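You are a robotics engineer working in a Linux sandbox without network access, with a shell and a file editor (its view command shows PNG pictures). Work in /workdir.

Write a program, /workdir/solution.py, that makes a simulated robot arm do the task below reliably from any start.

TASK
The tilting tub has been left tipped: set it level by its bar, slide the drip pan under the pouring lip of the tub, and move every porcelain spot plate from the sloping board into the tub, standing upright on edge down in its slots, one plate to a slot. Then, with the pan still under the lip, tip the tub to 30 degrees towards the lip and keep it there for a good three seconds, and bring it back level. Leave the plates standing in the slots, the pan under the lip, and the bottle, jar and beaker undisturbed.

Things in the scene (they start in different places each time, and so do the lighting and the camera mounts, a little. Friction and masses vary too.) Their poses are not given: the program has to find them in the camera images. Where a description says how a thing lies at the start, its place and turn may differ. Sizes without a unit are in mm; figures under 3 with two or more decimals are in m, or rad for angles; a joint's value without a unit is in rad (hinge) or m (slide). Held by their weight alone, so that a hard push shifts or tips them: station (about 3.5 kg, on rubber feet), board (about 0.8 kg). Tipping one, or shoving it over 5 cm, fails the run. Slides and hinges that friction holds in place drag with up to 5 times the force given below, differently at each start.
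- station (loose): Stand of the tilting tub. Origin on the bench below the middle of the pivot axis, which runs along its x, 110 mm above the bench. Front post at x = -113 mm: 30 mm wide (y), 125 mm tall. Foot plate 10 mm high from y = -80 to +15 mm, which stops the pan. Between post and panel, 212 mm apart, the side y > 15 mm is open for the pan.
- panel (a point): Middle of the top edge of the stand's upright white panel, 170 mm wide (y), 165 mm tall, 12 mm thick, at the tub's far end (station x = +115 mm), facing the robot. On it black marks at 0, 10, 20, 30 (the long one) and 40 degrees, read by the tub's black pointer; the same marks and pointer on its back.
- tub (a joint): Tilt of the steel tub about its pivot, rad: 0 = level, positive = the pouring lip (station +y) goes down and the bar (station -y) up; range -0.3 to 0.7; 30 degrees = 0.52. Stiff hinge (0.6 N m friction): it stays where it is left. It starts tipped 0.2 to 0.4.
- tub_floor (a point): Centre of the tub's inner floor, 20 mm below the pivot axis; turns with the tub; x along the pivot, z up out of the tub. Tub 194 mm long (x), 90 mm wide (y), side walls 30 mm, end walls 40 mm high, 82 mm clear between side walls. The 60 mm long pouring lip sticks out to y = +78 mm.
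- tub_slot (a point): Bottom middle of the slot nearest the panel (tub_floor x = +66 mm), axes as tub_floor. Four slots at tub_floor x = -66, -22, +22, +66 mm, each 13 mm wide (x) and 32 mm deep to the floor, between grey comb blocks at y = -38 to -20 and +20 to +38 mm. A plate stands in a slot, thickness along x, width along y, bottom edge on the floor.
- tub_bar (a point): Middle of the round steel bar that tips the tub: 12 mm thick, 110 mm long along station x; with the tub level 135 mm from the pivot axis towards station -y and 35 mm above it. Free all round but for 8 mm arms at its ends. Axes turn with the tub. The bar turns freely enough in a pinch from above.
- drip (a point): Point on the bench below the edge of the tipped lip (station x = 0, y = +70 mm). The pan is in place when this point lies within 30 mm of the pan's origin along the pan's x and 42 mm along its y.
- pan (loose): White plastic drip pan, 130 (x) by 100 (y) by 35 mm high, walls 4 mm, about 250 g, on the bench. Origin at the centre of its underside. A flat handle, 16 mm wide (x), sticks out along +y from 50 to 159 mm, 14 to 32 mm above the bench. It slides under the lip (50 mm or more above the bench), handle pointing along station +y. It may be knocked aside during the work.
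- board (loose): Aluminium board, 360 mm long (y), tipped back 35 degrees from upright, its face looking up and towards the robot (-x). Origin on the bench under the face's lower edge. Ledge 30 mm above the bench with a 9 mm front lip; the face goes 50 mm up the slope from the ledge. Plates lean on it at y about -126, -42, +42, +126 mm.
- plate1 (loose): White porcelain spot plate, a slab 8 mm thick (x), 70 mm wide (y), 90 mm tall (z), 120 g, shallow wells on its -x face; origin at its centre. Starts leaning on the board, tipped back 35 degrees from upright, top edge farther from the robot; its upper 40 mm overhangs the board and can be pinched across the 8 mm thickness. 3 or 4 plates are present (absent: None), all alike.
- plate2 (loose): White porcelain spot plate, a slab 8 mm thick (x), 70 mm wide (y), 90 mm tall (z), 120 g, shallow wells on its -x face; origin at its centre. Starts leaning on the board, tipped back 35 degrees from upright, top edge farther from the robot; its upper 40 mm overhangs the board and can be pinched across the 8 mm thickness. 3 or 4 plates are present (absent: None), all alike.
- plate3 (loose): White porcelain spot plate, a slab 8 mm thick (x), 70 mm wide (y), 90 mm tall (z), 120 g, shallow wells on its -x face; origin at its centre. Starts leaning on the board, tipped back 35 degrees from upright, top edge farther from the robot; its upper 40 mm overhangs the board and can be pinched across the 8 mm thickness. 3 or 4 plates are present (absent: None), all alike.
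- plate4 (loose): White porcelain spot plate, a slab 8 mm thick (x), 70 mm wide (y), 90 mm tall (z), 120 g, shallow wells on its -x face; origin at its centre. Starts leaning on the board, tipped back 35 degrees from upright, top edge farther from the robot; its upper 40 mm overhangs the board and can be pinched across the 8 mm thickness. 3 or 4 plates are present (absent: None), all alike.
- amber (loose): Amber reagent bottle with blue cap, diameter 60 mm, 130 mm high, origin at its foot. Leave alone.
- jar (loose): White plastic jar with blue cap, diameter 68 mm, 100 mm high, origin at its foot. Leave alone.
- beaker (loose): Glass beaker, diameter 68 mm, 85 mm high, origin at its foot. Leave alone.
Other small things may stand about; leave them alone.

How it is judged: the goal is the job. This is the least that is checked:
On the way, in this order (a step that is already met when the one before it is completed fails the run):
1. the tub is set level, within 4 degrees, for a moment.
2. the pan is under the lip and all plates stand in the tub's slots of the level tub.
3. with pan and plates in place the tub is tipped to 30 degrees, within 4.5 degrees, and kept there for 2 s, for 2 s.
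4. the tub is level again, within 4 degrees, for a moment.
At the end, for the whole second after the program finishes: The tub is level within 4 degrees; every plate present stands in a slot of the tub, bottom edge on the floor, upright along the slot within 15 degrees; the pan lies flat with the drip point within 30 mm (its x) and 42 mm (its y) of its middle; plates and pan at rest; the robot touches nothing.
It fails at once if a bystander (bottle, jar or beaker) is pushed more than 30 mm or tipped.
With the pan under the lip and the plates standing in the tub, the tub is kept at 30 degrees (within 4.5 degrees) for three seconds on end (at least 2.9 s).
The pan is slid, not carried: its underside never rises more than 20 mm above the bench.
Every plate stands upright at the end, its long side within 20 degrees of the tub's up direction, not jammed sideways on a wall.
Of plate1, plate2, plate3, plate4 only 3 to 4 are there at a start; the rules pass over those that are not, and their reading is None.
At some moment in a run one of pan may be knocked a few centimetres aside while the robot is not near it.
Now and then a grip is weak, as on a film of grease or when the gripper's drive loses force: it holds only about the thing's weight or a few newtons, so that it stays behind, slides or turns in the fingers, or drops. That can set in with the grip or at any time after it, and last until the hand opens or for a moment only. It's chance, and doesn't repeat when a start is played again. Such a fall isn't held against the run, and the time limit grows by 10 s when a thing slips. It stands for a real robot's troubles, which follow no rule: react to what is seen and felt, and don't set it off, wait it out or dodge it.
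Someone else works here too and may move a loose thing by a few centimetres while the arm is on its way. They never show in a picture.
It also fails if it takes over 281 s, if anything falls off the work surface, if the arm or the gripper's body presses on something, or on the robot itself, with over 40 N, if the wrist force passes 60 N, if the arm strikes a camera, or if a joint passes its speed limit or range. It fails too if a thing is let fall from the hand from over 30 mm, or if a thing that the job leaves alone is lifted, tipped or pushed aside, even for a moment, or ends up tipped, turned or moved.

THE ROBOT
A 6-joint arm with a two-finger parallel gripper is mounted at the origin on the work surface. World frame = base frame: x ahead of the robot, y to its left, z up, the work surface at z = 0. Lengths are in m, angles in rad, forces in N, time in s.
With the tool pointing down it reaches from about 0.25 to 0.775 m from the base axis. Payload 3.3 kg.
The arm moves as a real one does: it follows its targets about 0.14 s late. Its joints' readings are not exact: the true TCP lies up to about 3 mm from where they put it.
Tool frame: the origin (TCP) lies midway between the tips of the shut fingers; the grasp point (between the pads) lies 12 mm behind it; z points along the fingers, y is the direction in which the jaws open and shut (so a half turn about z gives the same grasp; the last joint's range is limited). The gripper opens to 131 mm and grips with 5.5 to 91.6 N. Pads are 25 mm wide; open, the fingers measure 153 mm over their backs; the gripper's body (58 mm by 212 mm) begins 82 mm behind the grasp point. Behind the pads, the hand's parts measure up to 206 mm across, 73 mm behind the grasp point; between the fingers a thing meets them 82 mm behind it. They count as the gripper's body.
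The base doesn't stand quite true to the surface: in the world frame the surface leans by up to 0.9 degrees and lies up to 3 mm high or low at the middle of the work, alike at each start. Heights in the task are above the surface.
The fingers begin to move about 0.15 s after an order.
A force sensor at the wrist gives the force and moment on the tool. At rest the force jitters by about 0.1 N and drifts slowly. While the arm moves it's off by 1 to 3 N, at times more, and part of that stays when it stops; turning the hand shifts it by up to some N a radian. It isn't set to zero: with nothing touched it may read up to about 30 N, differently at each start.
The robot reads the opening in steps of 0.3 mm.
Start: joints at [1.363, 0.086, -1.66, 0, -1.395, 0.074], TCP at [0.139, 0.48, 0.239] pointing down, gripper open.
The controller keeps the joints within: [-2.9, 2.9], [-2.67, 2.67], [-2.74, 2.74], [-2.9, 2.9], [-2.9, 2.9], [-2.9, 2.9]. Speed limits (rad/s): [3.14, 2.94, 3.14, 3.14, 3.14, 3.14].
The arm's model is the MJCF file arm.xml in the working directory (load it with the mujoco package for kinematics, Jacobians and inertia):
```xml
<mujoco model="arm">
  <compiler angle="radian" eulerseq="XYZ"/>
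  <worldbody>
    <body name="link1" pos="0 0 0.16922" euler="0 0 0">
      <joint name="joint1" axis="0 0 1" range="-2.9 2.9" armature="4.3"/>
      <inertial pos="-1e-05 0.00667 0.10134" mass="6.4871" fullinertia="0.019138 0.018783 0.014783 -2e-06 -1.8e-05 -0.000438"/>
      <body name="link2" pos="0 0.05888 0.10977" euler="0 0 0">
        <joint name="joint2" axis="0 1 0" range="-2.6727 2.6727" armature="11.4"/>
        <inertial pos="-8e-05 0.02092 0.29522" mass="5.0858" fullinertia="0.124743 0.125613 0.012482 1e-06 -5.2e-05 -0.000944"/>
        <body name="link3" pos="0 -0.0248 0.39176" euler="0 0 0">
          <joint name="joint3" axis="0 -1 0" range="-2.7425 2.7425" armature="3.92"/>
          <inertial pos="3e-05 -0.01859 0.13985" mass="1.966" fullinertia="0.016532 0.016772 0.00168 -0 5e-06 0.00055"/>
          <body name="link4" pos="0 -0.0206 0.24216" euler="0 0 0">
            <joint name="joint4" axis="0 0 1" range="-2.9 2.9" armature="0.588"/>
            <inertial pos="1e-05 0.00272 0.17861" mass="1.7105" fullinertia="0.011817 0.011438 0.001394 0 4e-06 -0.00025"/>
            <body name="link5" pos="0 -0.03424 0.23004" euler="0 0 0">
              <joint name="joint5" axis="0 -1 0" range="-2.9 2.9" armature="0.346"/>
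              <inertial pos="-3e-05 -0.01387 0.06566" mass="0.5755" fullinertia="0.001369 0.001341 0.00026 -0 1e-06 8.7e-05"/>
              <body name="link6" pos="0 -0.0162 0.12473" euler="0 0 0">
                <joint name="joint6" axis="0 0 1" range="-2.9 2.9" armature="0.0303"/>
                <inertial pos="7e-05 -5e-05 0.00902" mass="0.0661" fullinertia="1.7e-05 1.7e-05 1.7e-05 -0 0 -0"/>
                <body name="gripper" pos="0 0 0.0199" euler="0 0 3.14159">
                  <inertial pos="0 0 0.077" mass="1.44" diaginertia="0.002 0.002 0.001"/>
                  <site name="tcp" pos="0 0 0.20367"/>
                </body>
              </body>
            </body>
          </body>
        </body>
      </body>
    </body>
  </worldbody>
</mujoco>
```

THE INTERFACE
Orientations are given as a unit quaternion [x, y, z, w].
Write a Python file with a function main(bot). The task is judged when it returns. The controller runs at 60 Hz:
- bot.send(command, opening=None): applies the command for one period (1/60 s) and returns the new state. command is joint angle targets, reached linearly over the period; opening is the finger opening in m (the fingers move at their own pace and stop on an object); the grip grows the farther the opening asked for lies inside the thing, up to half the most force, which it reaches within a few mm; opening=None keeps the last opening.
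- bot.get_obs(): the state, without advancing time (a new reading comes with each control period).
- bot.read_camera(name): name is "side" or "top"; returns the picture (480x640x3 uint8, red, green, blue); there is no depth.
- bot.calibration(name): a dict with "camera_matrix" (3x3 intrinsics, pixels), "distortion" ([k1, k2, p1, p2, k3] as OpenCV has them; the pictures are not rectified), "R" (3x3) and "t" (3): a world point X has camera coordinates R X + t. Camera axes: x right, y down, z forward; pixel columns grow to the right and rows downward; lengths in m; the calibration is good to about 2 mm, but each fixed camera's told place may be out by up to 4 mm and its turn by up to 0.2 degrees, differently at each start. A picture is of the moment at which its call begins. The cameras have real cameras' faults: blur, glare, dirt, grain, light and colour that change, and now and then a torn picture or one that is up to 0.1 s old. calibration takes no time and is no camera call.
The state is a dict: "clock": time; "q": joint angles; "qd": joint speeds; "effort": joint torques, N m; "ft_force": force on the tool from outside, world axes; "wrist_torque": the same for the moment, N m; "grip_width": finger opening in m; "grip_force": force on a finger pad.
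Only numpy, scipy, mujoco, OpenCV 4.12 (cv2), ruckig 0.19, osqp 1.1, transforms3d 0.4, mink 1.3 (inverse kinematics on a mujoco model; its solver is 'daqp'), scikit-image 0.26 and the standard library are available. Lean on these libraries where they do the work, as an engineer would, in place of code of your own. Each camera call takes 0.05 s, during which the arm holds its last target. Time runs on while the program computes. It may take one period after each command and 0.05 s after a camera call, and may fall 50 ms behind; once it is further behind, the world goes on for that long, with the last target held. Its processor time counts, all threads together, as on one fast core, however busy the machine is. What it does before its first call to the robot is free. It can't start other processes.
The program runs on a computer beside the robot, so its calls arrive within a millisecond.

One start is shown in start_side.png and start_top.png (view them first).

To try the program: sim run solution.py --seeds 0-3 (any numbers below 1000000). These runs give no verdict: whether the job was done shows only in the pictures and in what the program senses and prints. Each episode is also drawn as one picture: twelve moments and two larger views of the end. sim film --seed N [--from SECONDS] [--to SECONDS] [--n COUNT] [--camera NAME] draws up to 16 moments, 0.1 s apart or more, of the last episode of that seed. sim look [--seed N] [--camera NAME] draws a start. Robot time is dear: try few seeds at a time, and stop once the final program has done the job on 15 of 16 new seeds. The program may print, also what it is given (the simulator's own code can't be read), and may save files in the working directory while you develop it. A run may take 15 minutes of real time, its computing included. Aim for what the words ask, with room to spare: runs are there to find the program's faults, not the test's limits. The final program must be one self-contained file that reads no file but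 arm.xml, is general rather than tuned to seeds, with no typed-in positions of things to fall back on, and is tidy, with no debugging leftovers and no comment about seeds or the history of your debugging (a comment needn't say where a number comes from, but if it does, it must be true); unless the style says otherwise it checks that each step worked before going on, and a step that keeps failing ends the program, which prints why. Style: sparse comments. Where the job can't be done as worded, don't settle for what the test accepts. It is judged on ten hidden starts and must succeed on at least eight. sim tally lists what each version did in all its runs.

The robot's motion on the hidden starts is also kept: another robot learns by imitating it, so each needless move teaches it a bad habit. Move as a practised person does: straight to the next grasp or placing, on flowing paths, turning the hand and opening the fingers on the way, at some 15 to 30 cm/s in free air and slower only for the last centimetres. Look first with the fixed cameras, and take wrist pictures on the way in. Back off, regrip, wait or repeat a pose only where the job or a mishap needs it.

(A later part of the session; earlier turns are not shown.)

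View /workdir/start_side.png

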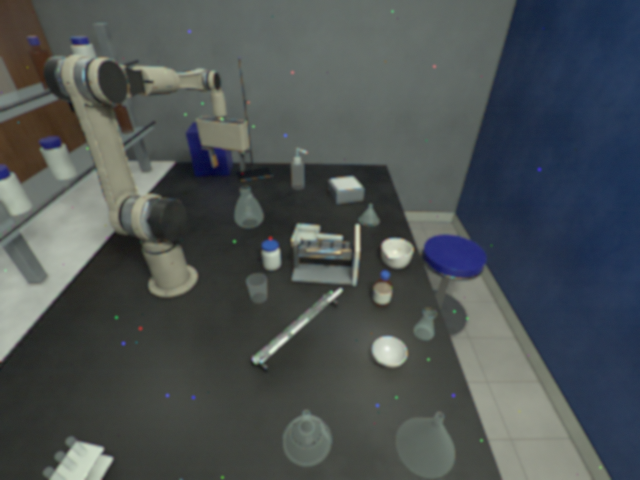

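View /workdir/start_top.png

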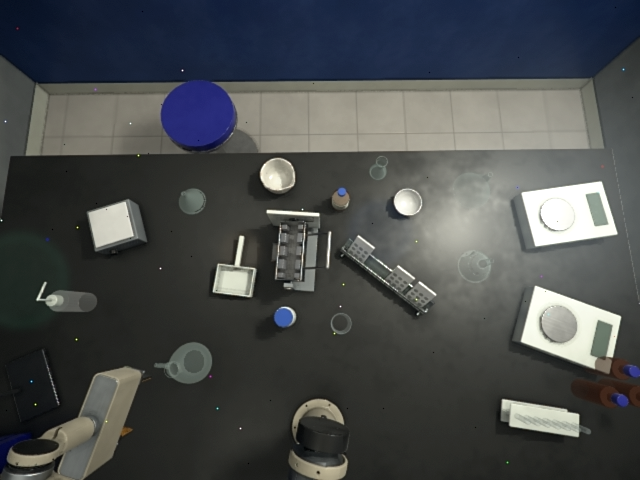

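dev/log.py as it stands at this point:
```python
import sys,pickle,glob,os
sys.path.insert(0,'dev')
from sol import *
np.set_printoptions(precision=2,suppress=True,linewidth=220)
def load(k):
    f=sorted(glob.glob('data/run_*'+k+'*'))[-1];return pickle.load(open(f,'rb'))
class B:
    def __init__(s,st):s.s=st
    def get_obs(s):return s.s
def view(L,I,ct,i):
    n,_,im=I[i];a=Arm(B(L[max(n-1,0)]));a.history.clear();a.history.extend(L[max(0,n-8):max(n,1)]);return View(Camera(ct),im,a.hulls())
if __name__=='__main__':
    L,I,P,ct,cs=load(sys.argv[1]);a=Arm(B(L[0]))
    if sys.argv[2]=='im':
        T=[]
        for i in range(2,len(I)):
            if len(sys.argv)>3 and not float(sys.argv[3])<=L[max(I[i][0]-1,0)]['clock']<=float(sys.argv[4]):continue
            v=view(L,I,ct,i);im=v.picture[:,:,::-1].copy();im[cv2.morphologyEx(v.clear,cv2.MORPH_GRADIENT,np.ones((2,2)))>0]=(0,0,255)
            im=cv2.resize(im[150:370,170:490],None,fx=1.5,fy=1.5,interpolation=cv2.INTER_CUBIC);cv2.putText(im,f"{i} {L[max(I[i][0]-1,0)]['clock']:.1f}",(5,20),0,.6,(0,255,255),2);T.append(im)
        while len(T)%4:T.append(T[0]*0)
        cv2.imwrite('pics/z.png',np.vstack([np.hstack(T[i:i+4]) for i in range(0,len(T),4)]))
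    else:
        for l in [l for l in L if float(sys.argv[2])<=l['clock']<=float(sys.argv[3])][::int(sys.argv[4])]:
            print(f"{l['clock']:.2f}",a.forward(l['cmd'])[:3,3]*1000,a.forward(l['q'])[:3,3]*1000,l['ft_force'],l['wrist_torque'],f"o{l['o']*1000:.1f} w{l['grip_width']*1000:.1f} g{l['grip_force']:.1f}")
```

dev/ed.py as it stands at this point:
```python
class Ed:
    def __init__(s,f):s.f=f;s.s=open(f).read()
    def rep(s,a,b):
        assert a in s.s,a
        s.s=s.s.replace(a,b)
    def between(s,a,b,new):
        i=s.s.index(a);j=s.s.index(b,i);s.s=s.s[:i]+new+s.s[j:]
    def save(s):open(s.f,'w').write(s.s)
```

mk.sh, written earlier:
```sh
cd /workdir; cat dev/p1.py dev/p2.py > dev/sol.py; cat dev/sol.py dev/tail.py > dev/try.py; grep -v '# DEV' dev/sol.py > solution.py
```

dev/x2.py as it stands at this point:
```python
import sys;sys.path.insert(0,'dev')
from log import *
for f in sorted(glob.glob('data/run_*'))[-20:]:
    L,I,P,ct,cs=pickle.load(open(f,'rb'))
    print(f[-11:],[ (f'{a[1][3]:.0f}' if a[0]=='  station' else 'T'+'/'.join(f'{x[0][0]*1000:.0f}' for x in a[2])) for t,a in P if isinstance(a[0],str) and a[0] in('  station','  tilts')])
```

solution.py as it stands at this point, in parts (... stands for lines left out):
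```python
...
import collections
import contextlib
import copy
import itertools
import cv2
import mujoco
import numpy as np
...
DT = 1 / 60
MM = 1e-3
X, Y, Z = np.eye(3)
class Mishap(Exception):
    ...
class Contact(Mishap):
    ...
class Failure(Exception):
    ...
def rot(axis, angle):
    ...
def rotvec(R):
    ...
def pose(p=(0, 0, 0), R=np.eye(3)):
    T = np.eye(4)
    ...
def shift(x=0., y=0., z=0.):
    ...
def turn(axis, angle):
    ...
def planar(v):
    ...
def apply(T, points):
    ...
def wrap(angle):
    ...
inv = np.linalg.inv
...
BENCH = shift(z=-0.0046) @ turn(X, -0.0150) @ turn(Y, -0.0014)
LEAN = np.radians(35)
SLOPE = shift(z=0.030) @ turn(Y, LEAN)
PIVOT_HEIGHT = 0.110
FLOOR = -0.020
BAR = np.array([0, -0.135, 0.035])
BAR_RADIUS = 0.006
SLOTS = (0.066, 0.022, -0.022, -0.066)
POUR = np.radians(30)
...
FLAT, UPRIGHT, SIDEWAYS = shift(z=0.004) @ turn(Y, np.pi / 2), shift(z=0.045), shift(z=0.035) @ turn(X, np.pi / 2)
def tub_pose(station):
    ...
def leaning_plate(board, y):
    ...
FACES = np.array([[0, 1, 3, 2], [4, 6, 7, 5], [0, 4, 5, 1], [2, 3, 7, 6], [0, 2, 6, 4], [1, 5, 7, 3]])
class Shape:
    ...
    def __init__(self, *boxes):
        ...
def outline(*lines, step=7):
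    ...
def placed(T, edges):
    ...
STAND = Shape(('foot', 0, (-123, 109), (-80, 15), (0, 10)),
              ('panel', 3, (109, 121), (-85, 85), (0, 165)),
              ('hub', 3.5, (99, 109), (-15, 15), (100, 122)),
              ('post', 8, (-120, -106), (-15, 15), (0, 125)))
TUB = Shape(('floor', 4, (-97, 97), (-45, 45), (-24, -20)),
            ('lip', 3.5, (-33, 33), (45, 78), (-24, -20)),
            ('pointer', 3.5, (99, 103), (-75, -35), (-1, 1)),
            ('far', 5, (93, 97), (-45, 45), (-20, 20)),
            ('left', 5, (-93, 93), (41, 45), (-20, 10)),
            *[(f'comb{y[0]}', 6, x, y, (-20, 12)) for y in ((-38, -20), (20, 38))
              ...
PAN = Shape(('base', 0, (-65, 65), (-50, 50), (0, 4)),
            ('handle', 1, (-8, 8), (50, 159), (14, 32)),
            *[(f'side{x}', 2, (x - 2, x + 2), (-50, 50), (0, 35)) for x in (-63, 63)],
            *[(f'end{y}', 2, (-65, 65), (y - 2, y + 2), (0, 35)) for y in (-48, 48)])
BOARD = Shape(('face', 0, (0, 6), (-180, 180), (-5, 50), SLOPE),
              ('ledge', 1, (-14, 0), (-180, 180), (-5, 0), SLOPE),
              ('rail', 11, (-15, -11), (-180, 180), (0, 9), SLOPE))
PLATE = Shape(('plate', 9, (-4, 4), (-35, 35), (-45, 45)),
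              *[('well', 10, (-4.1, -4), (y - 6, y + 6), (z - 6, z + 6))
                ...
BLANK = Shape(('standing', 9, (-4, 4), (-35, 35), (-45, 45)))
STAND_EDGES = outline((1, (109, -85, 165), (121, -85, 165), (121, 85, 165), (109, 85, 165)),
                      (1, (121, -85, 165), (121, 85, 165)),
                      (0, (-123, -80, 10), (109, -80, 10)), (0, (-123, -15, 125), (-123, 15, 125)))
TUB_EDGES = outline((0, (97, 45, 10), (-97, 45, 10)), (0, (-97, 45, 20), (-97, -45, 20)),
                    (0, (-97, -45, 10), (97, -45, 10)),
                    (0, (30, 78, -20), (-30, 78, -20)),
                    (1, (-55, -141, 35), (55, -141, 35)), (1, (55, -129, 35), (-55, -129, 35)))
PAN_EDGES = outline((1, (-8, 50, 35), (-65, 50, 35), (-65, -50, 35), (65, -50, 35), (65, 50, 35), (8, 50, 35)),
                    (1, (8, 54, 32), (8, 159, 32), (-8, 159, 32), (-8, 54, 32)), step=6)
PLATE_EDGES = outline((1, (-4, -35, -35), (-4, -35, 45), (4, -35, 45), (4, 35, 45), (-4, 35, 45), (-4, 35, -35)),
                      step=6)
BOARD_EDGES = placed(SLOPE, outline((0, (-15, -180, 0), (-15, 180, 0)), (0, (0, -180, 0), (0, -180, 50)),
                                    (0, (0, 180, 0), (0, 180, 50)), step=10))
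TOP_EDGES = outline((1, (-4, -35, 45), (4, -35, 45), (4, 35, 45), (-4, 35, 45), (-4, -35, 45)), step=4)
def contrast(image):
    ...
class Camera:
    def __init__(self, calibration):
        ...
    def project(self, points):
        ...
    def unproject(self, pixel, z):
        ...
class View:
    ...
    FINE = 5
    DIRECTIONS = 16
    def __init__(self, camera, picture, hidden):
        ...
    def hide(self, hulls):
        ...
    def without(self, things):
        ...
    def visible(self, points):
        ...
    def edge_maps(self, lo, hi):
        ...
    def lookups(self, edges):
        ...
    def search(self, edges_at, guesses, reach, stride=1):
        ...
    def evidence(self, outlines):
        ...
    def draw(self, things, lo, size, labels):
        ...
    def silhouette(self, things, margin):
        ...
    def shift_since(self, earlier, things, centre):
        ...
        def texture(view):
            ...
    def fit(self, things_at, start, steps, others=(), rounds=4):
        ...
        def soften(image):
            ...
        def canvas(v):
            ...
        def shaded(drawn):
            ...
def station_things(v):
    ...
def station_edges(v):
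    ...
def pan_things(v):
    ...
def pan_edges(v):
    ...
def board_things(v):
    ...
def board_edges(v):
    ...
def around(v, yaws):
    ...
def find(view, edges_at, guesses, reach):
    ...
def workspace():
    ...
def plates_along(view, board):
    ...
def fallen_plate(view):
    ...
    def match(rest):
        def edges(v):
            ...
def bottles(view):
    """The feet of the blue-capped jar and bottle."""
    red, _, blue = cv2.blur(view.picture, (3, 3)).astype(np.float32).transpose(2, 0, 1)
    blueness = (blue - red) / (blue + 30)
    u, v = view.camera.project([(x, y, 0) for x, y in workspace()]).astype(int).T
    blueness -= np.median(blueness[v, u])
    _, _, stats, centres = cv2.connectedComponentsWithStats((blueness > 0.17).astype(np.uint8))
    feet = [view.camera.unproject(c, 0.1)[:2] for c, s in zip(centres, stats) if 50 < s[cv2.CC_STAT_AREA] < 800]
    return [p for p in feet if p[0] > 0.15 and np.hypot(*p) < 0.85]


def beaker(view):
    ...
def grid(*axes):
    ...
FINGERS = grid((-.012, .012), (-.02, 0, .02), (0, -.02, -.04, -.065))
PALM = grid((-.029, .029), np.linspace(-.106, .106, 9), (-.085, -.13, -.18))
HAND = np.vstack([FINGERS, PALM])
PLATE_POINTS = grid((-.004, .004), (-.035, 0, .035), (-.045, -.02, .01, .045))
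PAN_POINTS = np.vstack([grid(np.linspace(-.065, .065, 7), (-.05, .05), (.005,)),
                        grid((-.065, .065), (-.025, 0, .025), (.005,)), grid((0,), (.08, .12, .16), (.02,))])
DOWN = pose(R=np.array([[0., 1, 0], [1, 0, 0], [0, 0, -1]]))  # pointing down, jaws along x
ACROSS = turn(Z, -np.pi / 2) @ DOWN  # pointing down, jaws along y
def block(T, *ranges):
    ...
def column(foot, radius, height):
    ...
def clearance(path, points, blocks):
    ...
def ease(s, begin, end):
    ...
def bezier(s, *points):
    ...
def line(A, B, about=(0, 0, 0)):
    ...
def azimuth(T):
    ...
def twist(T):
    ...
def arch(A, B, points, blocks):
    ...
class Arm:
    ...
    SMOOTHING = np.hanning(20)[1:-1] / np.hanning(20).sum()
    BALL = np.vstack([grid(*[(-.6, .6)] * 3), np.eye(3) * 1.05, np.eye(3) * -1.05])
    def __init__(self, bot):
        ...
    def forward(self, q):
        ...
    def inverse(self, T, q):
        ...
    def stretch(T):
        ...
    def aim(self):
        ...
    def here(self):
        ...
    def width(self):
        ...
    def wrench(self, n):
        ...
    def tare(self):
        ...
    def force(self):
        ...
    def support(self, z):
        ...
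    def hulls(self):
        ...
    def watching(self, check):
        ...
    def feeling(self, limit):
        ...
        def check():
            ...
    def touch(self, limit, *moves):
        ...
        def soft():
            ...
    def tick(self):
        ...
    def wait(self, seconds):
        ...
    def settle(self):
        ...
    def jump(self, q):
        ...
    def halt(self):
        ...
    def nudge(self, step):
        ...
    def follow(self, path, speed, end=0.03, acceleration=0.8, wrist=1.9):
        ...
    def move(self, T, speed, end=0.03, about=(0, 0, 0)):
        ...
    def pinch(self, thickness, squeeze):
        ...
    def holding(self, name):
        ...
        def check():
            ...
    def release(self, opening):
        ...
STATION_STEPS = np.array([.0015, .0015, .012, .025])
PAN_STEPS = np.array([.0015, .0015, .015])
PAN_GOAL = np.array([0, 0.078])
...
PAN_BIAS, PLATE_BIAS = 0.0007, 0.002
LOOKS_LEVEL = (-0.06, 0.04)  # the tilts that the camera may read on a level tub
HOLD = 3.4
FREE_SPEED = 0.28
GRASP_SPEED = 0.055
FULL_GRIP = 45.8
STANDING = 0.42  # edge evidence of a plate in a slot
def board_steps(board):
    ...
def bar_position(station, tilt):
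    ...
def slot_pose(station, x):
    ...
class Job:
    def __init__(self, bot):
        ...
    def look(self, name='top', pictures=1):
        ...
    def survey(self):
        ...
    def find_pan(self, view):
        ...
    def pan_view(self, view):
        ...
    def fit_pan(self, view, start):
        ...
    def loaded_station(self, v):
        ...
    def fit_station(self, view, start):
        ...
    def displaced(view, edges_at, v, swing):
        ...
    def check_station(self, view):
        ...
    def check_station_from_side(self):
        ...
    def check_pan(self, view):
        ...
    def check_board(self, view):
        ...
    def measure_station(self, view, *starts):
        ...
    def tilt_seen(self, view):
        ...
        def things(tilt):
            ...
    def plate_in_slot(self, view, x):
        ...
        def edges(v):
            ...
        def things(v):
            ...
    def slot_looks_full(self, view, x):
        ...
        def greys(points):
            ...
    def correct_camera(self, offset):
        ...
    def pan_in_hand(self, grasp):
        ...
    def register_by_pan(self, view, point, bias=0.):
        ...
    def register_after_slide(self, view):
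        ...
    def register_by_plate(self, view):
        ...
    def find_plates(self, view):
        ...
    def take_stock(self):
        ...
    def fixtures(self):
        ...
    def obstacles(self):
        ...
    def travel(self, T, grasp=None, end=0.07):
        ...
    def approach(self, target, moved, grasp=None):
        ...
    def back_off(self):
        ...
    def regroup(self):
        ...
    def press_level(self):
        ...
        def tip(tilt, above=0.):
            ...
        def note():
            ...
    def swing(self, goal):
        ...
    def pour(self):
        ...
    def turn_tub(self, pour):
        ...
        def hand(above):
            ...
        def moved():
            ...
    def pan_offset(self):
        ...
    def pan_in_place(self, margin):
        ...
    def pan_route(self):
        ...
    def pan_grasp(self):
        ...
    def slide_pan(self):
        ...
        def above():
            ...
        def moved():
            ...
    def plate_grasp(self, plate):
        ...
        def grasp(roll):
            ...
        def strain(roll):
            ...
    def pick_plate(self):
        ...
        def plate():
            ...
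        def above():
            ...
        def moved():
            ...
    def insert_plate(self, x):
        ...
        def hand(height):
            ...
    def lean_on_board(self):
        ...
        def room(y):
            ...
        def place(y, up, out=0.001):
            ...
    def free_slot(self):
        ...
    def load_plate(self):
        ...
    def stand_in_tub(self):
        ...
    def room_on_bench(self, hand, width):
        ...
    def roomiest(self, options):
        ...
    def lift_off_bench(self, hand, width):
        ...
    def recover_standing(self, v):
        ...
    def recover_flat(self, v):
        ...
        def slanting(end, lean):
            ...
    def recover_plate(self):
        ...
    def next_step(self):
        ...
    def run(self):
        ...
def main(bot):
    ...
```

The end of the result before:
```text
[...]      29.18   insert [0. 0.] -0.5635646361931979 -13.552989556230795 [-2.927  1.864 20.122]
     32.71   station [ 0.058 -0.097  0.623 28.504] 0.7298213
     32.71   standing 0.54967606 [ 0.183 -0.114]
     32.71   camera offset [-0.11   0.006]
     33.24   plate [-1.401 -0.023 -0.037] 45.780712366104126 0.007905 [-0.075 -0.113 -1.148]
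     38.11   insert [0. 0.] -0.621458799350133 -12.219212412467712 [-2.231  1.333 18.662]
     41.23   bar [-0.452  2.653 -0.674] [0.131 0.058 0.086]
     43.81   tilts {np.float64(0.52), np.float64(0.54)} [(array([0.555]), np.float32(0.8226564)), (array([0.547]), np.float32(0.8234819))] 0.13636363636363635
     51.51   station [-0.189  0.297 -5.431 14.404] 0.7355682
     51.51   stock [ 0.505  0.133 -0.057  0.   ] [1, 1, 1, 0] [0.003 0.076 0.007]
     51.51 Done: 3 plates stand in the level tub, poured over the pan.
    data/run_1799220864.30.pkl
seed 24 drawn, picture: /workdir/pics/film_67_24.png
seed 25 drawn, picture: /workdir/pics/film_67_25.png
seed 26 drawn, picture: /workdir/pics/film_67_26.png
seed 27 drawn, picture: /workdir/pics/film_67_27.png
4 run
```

```bash
cd /workdir && export OMP_NUM_THREADS=1; cat > dev/x4.py <<'E'
import sys;sys.path.insert(0,'dev')
from log import *
L,I,P,ct,cs=load('878.23')
v=view(L,I,ct,1)
red, _, blue = cv2.blur(v.picture, (3, 3)).astype(np.float32).transpose(2, 0, 1)
b = (blue - red) / (blue + 30)
u, w = v.camera.project([(x, y, 0) for x, y in workspace()]).astype(int).T
print(np.median(b[w,u]));b-=np.median(b[w,u])
print(bottles(v))
cv2.imwrite('pics/z.png',cv2.resize(np.hstack([v.picture[:,:,::-1],cv2.cvtColor((b*500).clip(0,255).astype('uint8'),cv2.COLOR_GRAY2BGR)]),None,fx=1.5,fy=1.5))
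E
python dev/x4.py
```

View /workdir/pics/z.png

View /workdir/pics/film_67_24.png

```text
-0.19565217
[array([0.79, 0.07]), array([ 0.79, -0.1 ]), array([0.54, 0.13]), array([ 0.37, -0.34]), array([0.33, 0.09]), array([ 0.17, -0.8 ])]
```

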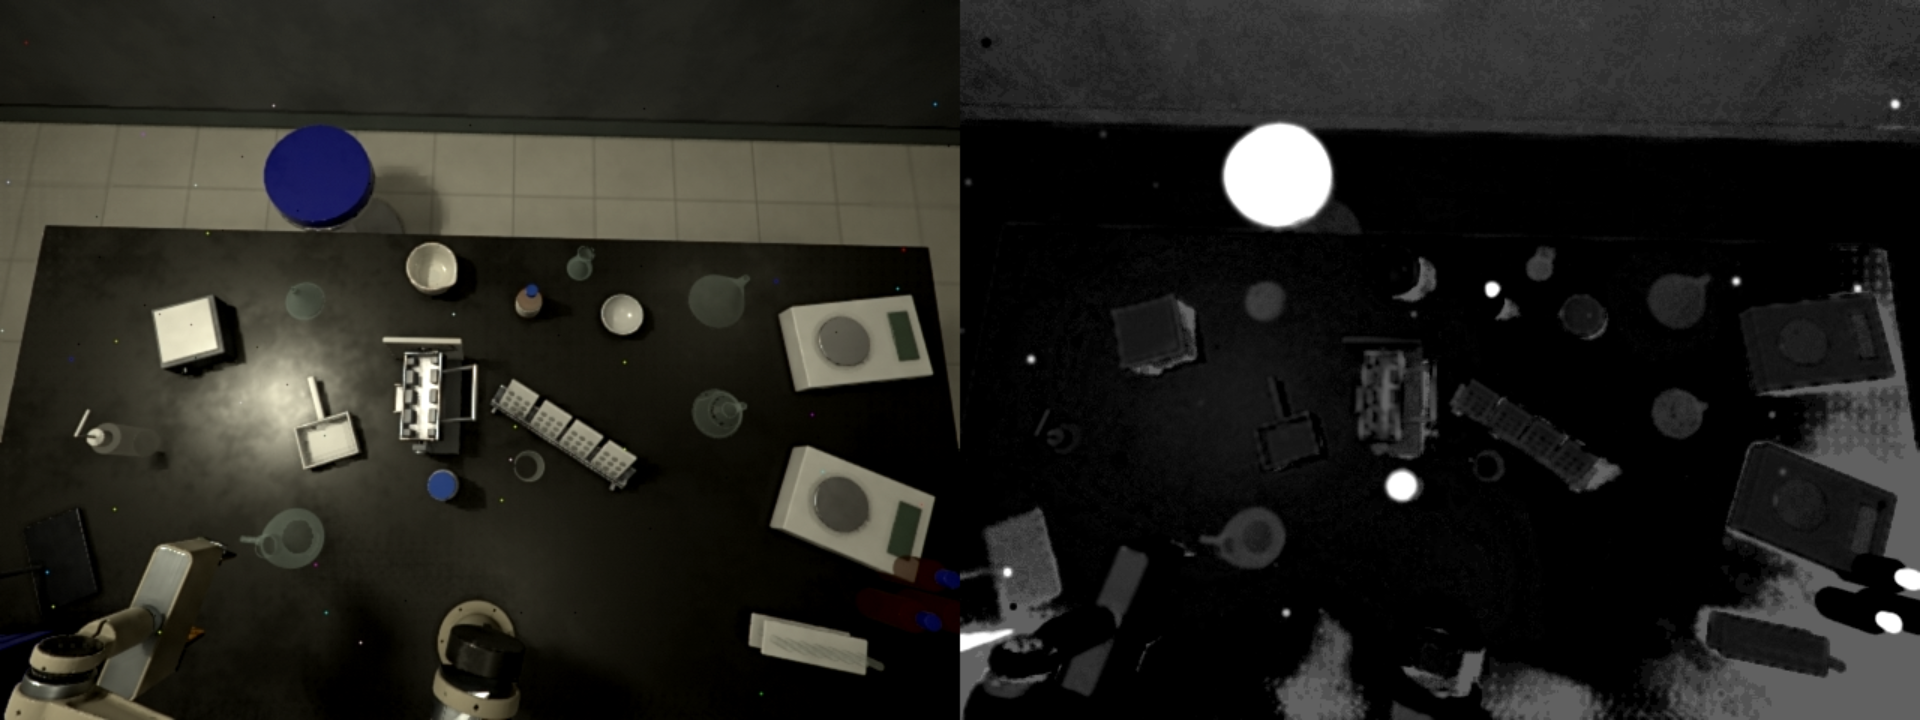

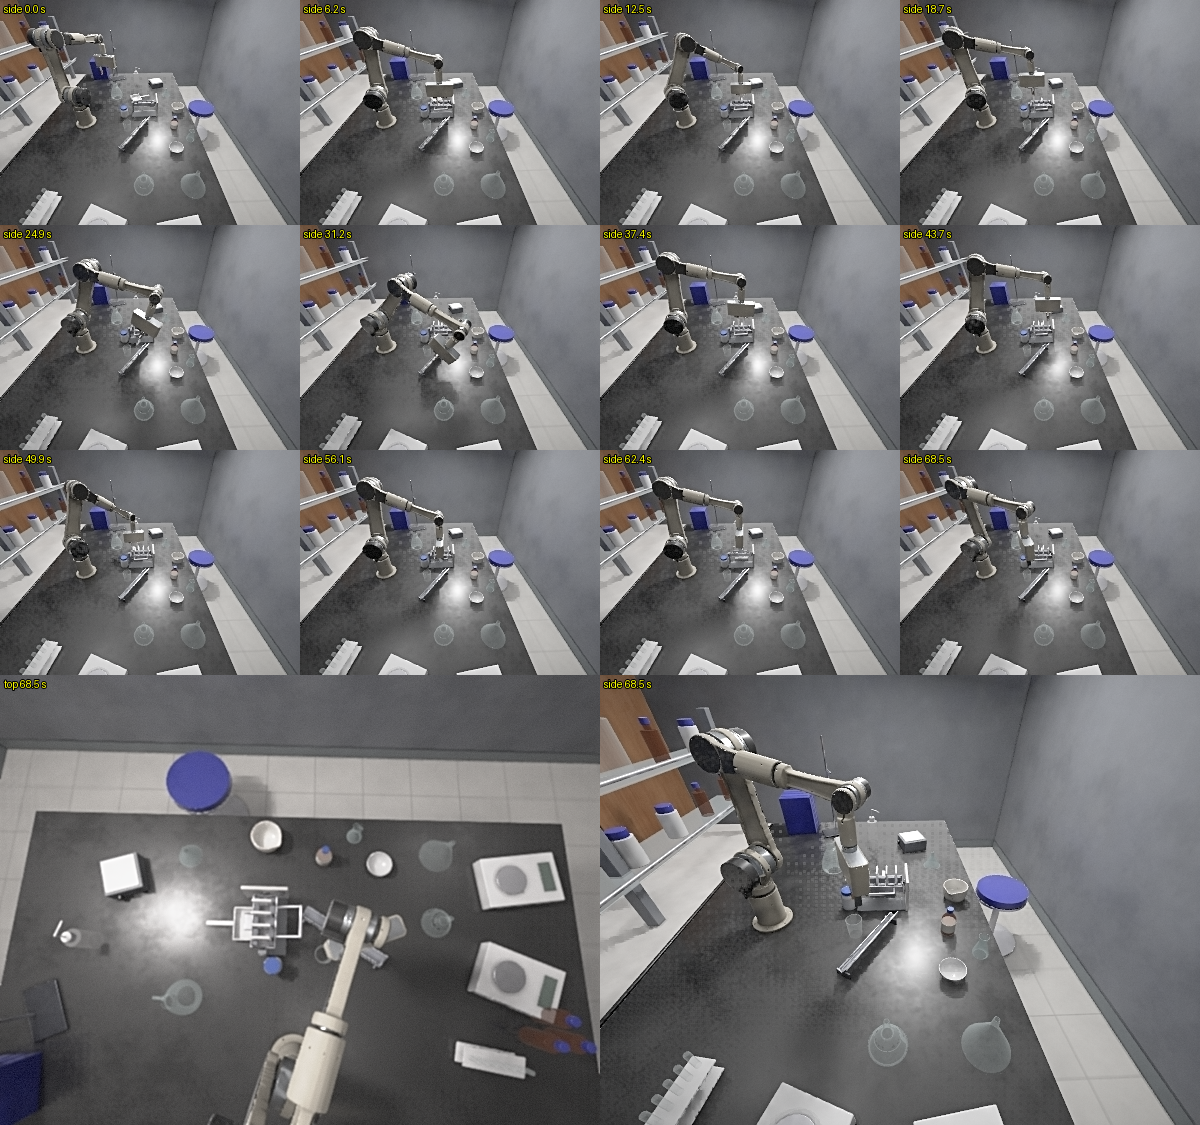

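```bash
cd /workdir && export OMP_NUM_THREADS=1; cat > dev/e.py <<'E'
import sys;sys.path.insert(0,'dev')
from ed import Ed
e=Ed('dev/p2.py')
e.rep('''    blueness -= np.median(blueness[v, u])
    _, _, stats, centres = cv2.connectedComponentsWithStats((blueness > 0.17).astype(np.uint8))
''','''    caps = blueness > max(np.median(blueness[v, u]) + 0.17, 0.1)
    _, _, stats, centres = cv2.connectedComponentsWithStats(caps.astype(np.uint8))
''')
e.save()
E
python dev/e.py; sh dev/mk.sh; cat > dev/x4.py <<'E'
import sys;sys.path.insert(0,'dev')
from log import *
seen=set()
for f in sorted(glob.glob('data/run_*'))[::-1]:
    try:L,I,P,ct,cs=pickle.load(open(f,'rb'))
    except Exception: continue
    k=tuple(np.round(ct['t'],5))
    if k in seen or I[1][1]!='top':continue
    seen.add(k);print(f[-11:],bottles(view(L,I,ct,1)))
E
python dev/x4.py; python -m pyflakes solution.py 2>&1|head; python - <<'E'
import ast,re,collections
s=open('/workdir/solution.py').read();t=ast.parse(s)
names=[n.name for n in ast.walk(t) if isinstance(n,(ast.FunctionDef,ast.ClassDef))]+[n.id for n in ast.walk(t) if isinstance(n,ast.Name) and isinstance(n.ctx,ast.Store)]+[n.attr for n in ast.walk(t) if isinstance(n,ast.Attribute) and isinstance(n.ctx,ast.Store)]
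print([n for n in set(names) if len(re.findall(r'\b'+n+r'\b',s))<2])
for f in ast.walk(t):
    if isinstance(f,ast.FunctionDef):
        st={n.id for n in ast.walk(f) if isinstance(n,ast.Name) and isinstance(n.ctx,ast.Store)}|{a.arg for a in f.args.args};ld={n.id for n in ast.walk(f) if isinstance(n,ast.Name) and isinstance(n.ctx,ast.Load)}
        if st-ld-{'_','self'}:print(f.name,st-ld)
print(max(map(len,s.splitlines())),len(s.splitlines()))
E
```

```text
0881.46.pkl [array([ 0.8 , -0.08]), array([0.37, 0.17])]
0878.23.pkl [array([ 0.79, -0.1 ]), array([0.33, 0.09])]
0872.63.pkl [array([ 0.79, -0.09]), array([0.33, 0.13])]
0864.30.pkl [array([ 0.81, -0.07]), array([0.35, 0.13])]
0592.82.pkl [array([ 0.8 , -0.06]), array([0.39, 0.17])]
0576.61.pkl [array([ 0.78, -0.06]), array([0.38, 0.12])]
0569.22.pkl [array([ 0.75, -0.09]), array([0.35, 0.14])]
0531.72.pkl [array([ 0.8 , -0.12]), array([0.33, 0.14])]
0474.88.pkl [array([ 0.76, -0.05]), array([0.39, 0.18]), array([0.16, 0.83])]
0463.30.pkl [array([ 0.81, -0.13]), array([0.34, 0.12])]
0462.47.pkl [array([ 0.83, -0.08]), array([0.36, 0.16])]
0457.34.pkl [array([ 0.8 , -0.05]), array([0.32, 0.18])]
0326.82.pkl [array([ 0.8 , -0.07]), array([0.35, 0.11])]
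0167.39.pkl [array([ 0.79, -0.04]), array([0.32, 0.15])]
0135.39.pkl [array([ 0.81, -0.07]), array([0.37, 0.16])]
0132.00.pkl [array([ 0.8 , -0.06]), array([0.36, 0.14])]
0111.21.pkl [array([ 0.78, -0.13]), array([0.34, 0.16])]
9862.09.pkl [array([ 0.78, -0.13]), array([0.35, 0.12])]
9752.23.pkl [array([ 0.8 , -0.13]), array([0.4, 0.1])]
9750.20.pkl [array([ 0.77, -0.05]), array([0.33, 0.16])]
9749.16.pkl [array([ 0.78, -0.04]), array([0.37, 0.18])]
9745.52.pkl [array([ 0.83, -0.04]), array([0.39, 0.11])]
9559.07.pkl [array([ 0.8 , -0.08]), array([0.34, 0.12])]
9555.61.pkl [array([ 0.8 , -0.07]), array([0.34, 0.15])]
9543.80.pkl [array([ 0.84, -0.05]), array([0.37, 0.14])]
9079.48.pkl [array([ 0.75, -0.06]), array([0.38, 0.12])]
['main']
119 1448
```

```bash
cd /workdir && (cat dev/try.py dev/t3.py; echo "YR=(-.2,-.13);TICKS=25") > dev/try3.py; sim run dev/try3.py --seeds 20-22 2>&1 | grep -v -e ' station \[' -e 'camera offset' -e standing | cut -c1-200
```

```text
seed 20: ran (40.6 s, 1.57 s of it while the program computed)
  peaks (forces smoothed over 0.04 s; joint_speed as a share of its limit): {'wrist_N': 19.22, 'joint_speed': 0.61}; upsets: ['station was moved 26 mm at 3.1 s']
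  printed:
      0.00 [0.566 0.063 0.008 0.277] [0.374 0.316 4.503] [ 0.418 -0.259 -0.624  0.126  0.04  -0.046] [array([ 0.775, -0.058]), array([0.379, 0.124])]
      3.42 the station has been moved (side) [0.544 0.078 0.008 0.277]
      5.62   press [ 0.5  0.6  0.8  0.8  0.7  0.6  0.6 10.2 11.6 11.8 11.6 11.7 11.5 11.8 11.7 10.9 10.9 10.7] [ 0.172 -1.291  0.418]
      5.82   slide [-0.168  0.24  -1.788] [0.018, np.float64(0.015157713864582508), np.float64(0.0)]
      9.25   pan miss [ 2.328 -0.042] -0.012077843620512452 0.4782608695652174 0.83778375
     12.27   pan miss [ 1.37 -1.88] -0.015557048402381445 0.782608695652174 0.7980742
     16.45   plate [-2.118 -0.013 -0.127] 45.72969317436218 0.007905 [-0.62   0.55   1.133]
     20.57   insert [0. 0.] 0.7147690070683499 -1.8949080431788232 [-3.255  1.648 20.093]
     24.08   plate [-1.054  0.398  0.217] 45.79205095767975 0.007905 [ 0.053  0.119 -0.634]
     25.53 INJECT [ 0.49  -0.127  0.247]
     26.18 loading plate 2: the plate slipped out of the fingers
     29.72   lying 0.46063665 [ 0.78  -0.065  2.018] 0.045
     29.72   board [ 0.415 -0.257 -0.622 -0.045] [] [-0.066]
     29.72   stock [0.543 0.081 0.008 0.   ] [1, 0, 0, 0] [ 0.001  0.076 -0.004]
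     34.12   plate [-1.276  0.301  0.062] 45.752089619636536 0.007905 [ 0.468 -0.429 -1.481]
     38.74   insert [0. 0.] 0.5476416908324899 34.61308147077139 [-2.541 -0.862 13.178]
     39.24 Stopped: a plate has fallen where it cannot be found.
    data/run_1799220965.72.pkl
seed 21: ran (76.98 s, 1.05 s of it while the program computed)
  peaks (forces smoothed over 0.04 s; joint_speed as a share of its limit): {'wrist_N': 17.67, 'joint_speed': 0.6}; upsets: ['pan knocked at 36.3 s']
  printed:
      0.00 [ 0.565  0.092 -0.125  0.324] [0.49  0.285 4.815] [ 0.481 -0.189 -0.539  0.126  0.046 -0.04  -0.129] [array([ 0.747, -0.092]), array([0.345, 0.144])]
      5.22   press [-0.3 -1.4 -0.5  0.8 -0.1 -0.3  0.1  8.3  8.1  8.3  8.5  8.8  9.   8.4  9.1  8.9  9.1  8.7  8.2] [-0.232 -2.239 -0.029]
      5.42   slide [-0.098  0.182 -1.343] [0.018, 0.018, np.float64(0.0)]
      8.71   pan miss [-3.983 -0.317] 0.00903078555356518 0.5826086956521739 0.7590593
     11.06   pan miss [ 6.362 -5.22 ] -0.011252296361088765 0.782608695652174 0.6661458
     15.09   plate [-1.459 -0.023 -0.126] 45.78306555747986 0.007905 [ 0.314 -0.094 -1.137]
     15.89 INJECT [ 0.57  -0.102  0.14 ]
     16.54 loading plate 1: the plate slipped out of the fingers
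     19.84   board [ 0.475 -0.191 -0.541  0.134  0.045 -0.04  -0.129] [] []
     19.84   stock [ 0.559  0.09  -0.125  0.   ] [0, 0, 0, 0] [ 0.004  0.073 -0.02 ]
     23.83   plate [-1.475  0.012 -0.142] 45.76552212238312 0.007905 [ 0.409  0.211 -1.245]
     28.10   insert [0. 0.] 4.039166980071646 -30.18588813831509 [-1.798  2.71  16.885]
     30.90 loading plate 2: the tub is not level
     33.93   board [ 0.476 -0.189 -0.538  0.043 -0.042 -0.131] [] [-0.066]
     33.93   stock [ 0.559  0.09  -0.124  0.04 ] [1, 0, 0, 0] [ 0.004  0.073 -0.022]
     37.24   press [ 0.5 -1.3 -0.5  0.2  0.1 -0.5 -0.4  7.5  8.1  8.8] [-0.009 -0.146 -0.002]
     39.21 the pan has been moved [ 0.56   0.156 -0.126] [-0.008  0.066 -0.001]
     39.81   plate [-1.462  0.02  -0.015] 45.77683925628662 0.007905 [ 0.743 -0.158 -1.399]
     44.02   insert [0. 0.] -1.072310936984261 -4.204430294727174 [-2.778  1.716 18.916]
     47.58   plate [-1.532 -0.056 -0.117] 45.788546204566956 0.007905 [ 0.218 -0.165 -1.406]
     52.76   insert [0. 0.] -2.379519532531349 3.792754828946981 [-0.843  0.101  3.482]
     56.62   plate [-1.454 -0.02  -0.063] 45.78879475593567 0.007905 [ 0.038 -0.612 -1.512]
     61.54   insert [0. 0.] -1.2445601740609102 -9.67136168309281 [-2.051  1.623 15.233]
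     64.78   bar [ 0.105 -0.201  0.983] [-0.003 -0.782  0.05 ]
     67.38   tilts {np.float64(0.52), np.float64(0.54)} [(array([0.53]), np.float32(0.73347455)), (array([0.526]), np.float32(0.6880796))] 0.19090909090909092
     75.12   stock [ 0.559  0.089 -0.13   0.   ] [1, 1, 1, 1] [-0.008  0.066  0.005]
     75.12 Done: 4 plates stand in the level tub, poured over the pan.
    data/run_1799221003.75.pkl
seed 22: ran (64.74 s, 1.61 s of it while the program computed)
  peaks (forces smoothed over 0.04 s; joint_speed as a share of its limit): {'wrist_N': 18.98, 'joint_speed': 0.61}
  printed:
      0.00 [0.573 0.098 0.044 0.297] [0.532 0.326 4.781] [ 0.552 -0.235 -0.65   0.123  0.042 -0.044] [array([ 0.758, -0.094]), array([0.37 , 0.125])]
      5.17   press [-0.8 -0.8 -0.1  0.5 -0.2  0.3  0.1  6.8  7.6  7.8  7.6  8.2  8.3  8.3  8.6  8.1  8.2  8. ] [ 0.177 -1.872  0.019]
      5.37   slide [-0.031  0.23  -1.546] [0.018, 0.018, np.float64(0.0)]
      8.77   pan miss [ 2.001 -1.169] -0.0038966494691243803 0.5652173913043478 0.9130209
     11.28   pan miss [ 1.388 -1.551] -0.004302506920182941 0.782608695652174 0.67135316
     15.47   plate [-1.49  -0.001  0.113] 45.77564835548401 0.007905 [ 0.286 -0.01  -0.539]
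     16.33 INJECT [ 0.656 -0.153  0.15 ]
     16.98 loading plate 1: the plate slipped out of the fingers
     20.25   lying 0.63335985 [ 0.529 -0.123  2.187] 0.035
     20.25   board [ 0.552 -0.232 -0.651  0.04  -0.045] [array([ 0.529, -0.123,  2.187])] []
     20.25   stock [0.572 0.1   0.045 0.   ] [0, 0, 0, 0] [ 0.002  0.078 -0.002]
     24.98   plate [-1.411  0.047 -0.184] 45.77387988567352 0.007905 [ 0.391  0.217 -1.142]
     29.49   insert [0. 0.] -1.1863901850313052 8.789944746484771 [-2.496 -1.093 20.151]
     33.26   plate [-1.203  0.203  0.171] 45.78191041946411 0.007905 [ 0.023  0.229 -1.364]
     37.88   insert [0. 0.] -1.1485249778755147 0.013566805147475833 [-2.715  1.606 18.186]
     38.38   rooms [0.    4.619 0.    4.619]
     49.11   insert [0. 0.] -0.8180504343969774 25.841380209426664 [-0.753 -1.991  9.566]
     52.58   bar [0.121 8.723 0.703] [0.102 0.211 0.011]
     55.16   tilts {np.float64(0.52), np.float64(0.54)} [(array([0.538]), np.float32(0.67355436)), (array([0.537]), np.float32(0.6539798))] 0.21818181818181817
     62.89   stock [0.571 0.101 0.038 0.   ] [1, 1, 1, 0] [0.001 0.077 0.006]
     62.89 Done: 3 plates stand in the level tub, poured over the pan.
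    data/run_1799220988.18.pkl
seed 20 drawn, picture: /workdir/pics/film_70_20.png
seed 21 drawn, picture: /workdir/pics/film_70_21.png
seed 22 drawn, picture: /workdir/pics/film_70_22.png
3 run
```

```bash
cd /workdir && export OMP_NUM_THREADS=1; python dev/log.py 965.72 im 29 35
```

View /workdir/pics/z.png

View /workdir/pics/film_70_22.png

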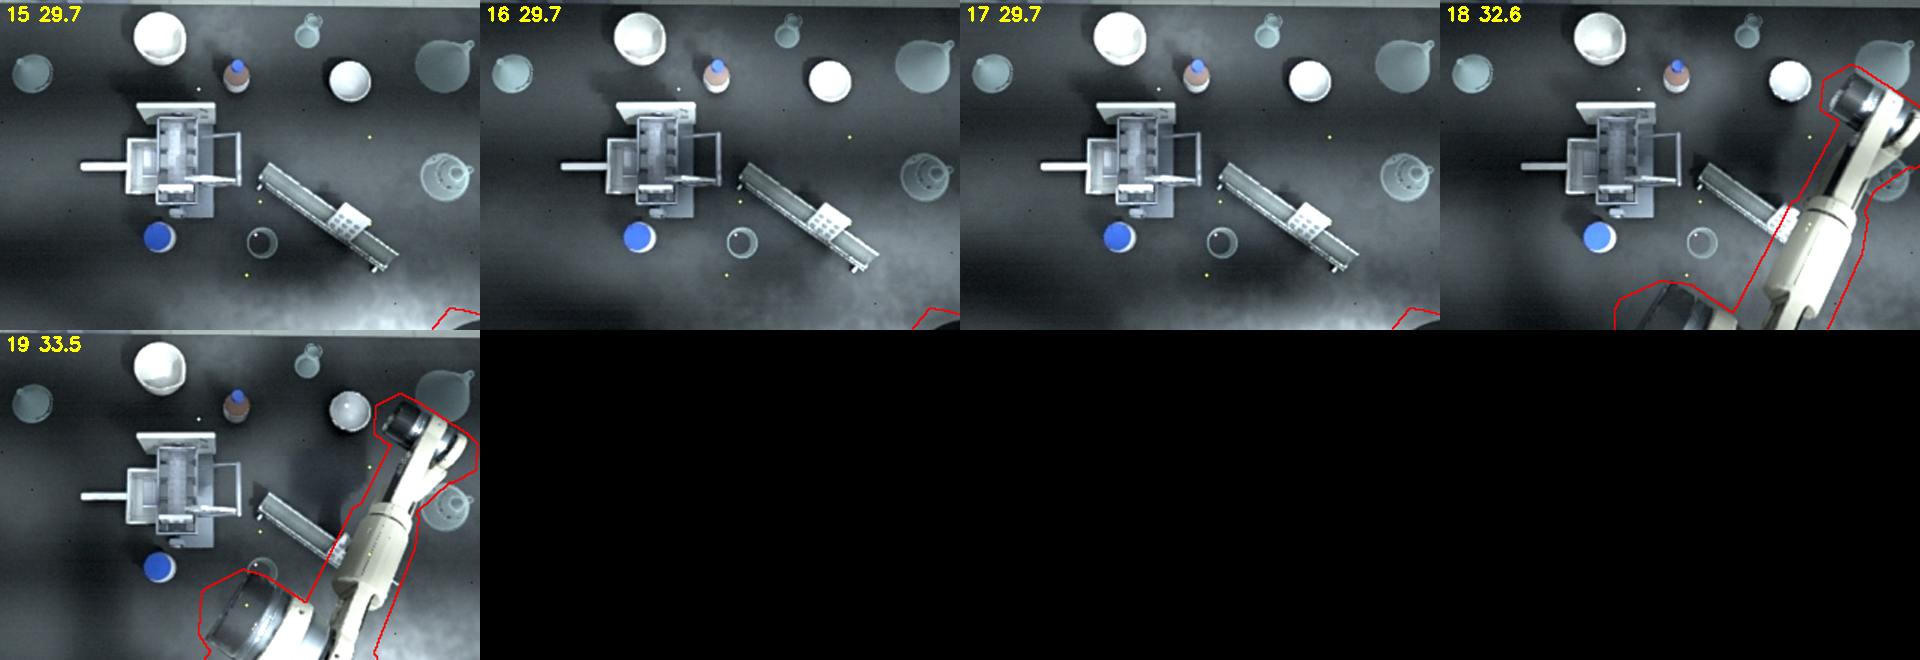

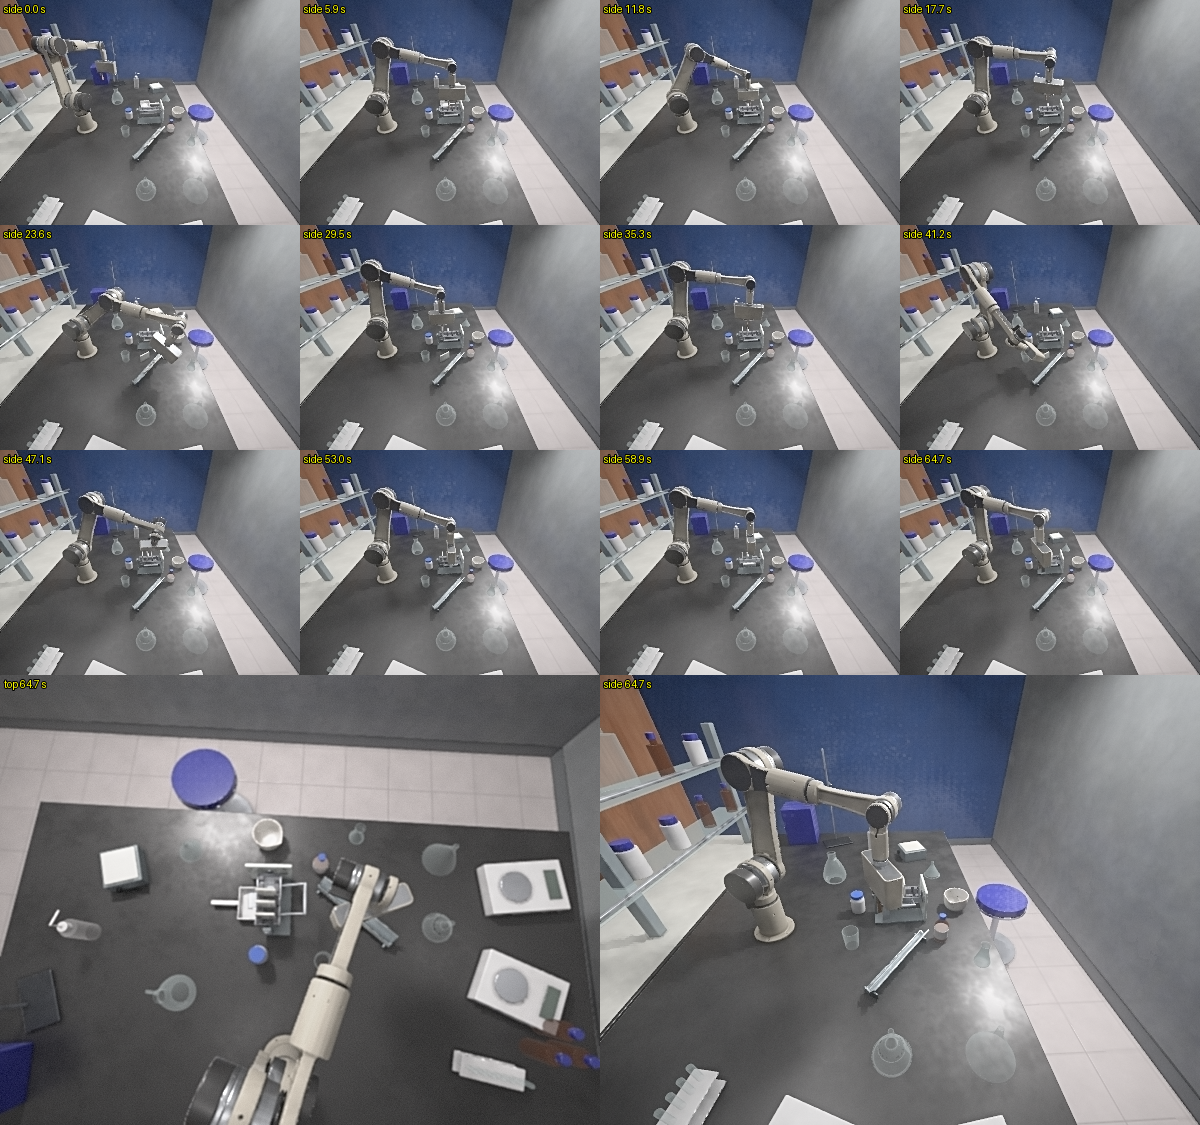

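```bash
cd /workdir && cat > dev/t5.py <<'E'

_ins=Job.insert_plate
N=[0]
def ins(s,x):
    N[0]+=1
    if N[0]==1:
        s.travel(slot_pose(s.station,x)@shift(z=.058)@s.carrying,s.carrying); raise Mishap('test')
    _ins(s,x)
    raise Failure('test over')
Job.insert_plate=ins
E
cat dev/try.py dev/t5.py > dev/try5.py; sim run dev/try5.py --seeds 28 2>&1 | cut -c1-200; grep -n -B1 -A1 -E '^\s*$' solution.py >/dev/null; grep -n -E 'print|#' solution.py
```

```text
seed 28: ran (34.47 s, 1.03 s of it while the program computed)
  peaks (forces smoothed over 0.04 s; joint_speed as a share of its limit): {'wrist_N': 18.04, 'joint_speed': 0.4}
  printed:
      0.00 [ 0.553  0.149 -0.138  0.206] [0.487 0.397 5.092] [ 0.523 -0.228 -0.602  0.043 -0.038 -0.127] [array([ 0.806, -0.101]), array([0.324, 0.13 ])]
      4.52   press [-1.3 -1.8 -0.5  0.2 -0.8 -1.3 -0.8  6.9  7.2  7.4  7.4  7.8  7.5  7.3  7.3] [-0.3   -1.615 -0.322]
      4.72   slide [-0.1    0.236 -1.054] [0.018, 0.018, np.float64(0.01093087630702573)]
      8.30   pan miss [-1.326 -0.154] -0.006789794137813665 0.6782608695652174 0.7651323
      8.30   camera offset [ 0.491 -1.232]
     10.53   pan miss [-0.711  1.77 ] -0.01997978612480017 0.782608695652174 0.6845096
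     10.53   camera offset [ 0.705 -0.093]
     14.53   station [-0.04   0.325 -0.594 -1.174] 0.7681409
     15.07   plate [-1.421 -0.028 -0.208] 45.77231705188751 0.007905 [ 0.346 -0.427 -1.193]
     17.27 loading plate 1: test
     20.90   seated 0.0799999999999999 [-0.939 -0.895 -0.201]
     24.15   station [ 0.04   0.049  0.159 -2.833] 0.7712257
     24.15   lying 0.5965634 [0.832 0.158 2.92 ] 0.045
     24.15   board [ 0.525 -0.228 -0.603 -0.04  -0.129] [array([0.832, 0.158, 2.92 ])] []
     24.15   stock [ 0.554  0.149 -0.138  0.   ] [0, 0, 0, 0] [-0.002  0.08  -0.013]
     27.90   station [ 0.009 -0.05   0.055 -3.602] 0.7567193
     28.43   plate [-1.428  0.004 -0.256] 45.78447103500366 0.007905 [ 0.596 -0.091 -1.063]
     33.17   insert [0. 0.] -0.14842380067159322 -2.0053179712236853 [-3.274  1.066 19.343]
     33.17 Stopped: test over.
    data/run_1799221062.42.pkl
seed 28 drawn, picture: /workdir/pics/film_71_28.png
1 run
72:# The bench in the world frame, from touching it at five places.
83:# How a fallen plate can rest on the bench.
96:# ---------------------------------------------------------------- shapes
170:# ---------------------------------------------------------------- vision
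448:# ---------------------------------------------------------------- paths
460:DOWN = pose(R=np.array([[0., 1, 0], [1, 0, 0], [0, 0, -1]]))  # pointing down, jaws along x
461:ACROSS = turn(Z, -np.pi / 2) @ DOWN  # pointing down, jaws along y
529:# ---------------------------------------------------------------- the arm
547:        self.weakest = np.inf  # the least grip force since the last pinch
633:        free = self.zero  # coming off a thing is a sudden change too, but back to this reading
728:# ---------------------------------------------------------------- the job
733:# Steady differences between where things are seen and where the hand feels them.
735:LOOKS_LEVEL = (-0.06, 0.04)  # the tilts that the camera may read on a level tub
740:STANDING = 0.42  # edge evidence of a plate in a slot
764:        self.filled = []  # slots that hold a plate
765:        self.fallen, self.rest = [], FLAT  # where a plate has fallen, and how it rests
767:        self.carrying = None  # the hand in the frame of the plate that it holds
768:        self.pinched = None  # the point by which the pan was left, until the camera has seen it
772:    # Looking
973:    # Moving
1022:    # The tub
1067:            # The bar rolls along a pad as it turns, so the hand has that much farther to go.
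1086:            print('pouring: the bar has slid in the fingers')
1121:    # The pan
1179:        # A light pinch, eased up a little, lets the pan droop and slide on the bench without jamming.
1197:    # The plates
1266:            # A plate that has slid in the fingers meets the floor early; one that has swung lands on a side wall.
1402:    # The whole
1436:                print(f'{name}: {mishap}')
1441:        print(f'Done: {self.plates} plates stand in the level tub, poured over the pan.')
1448:        print(f'Stopped: {failure}.')
```

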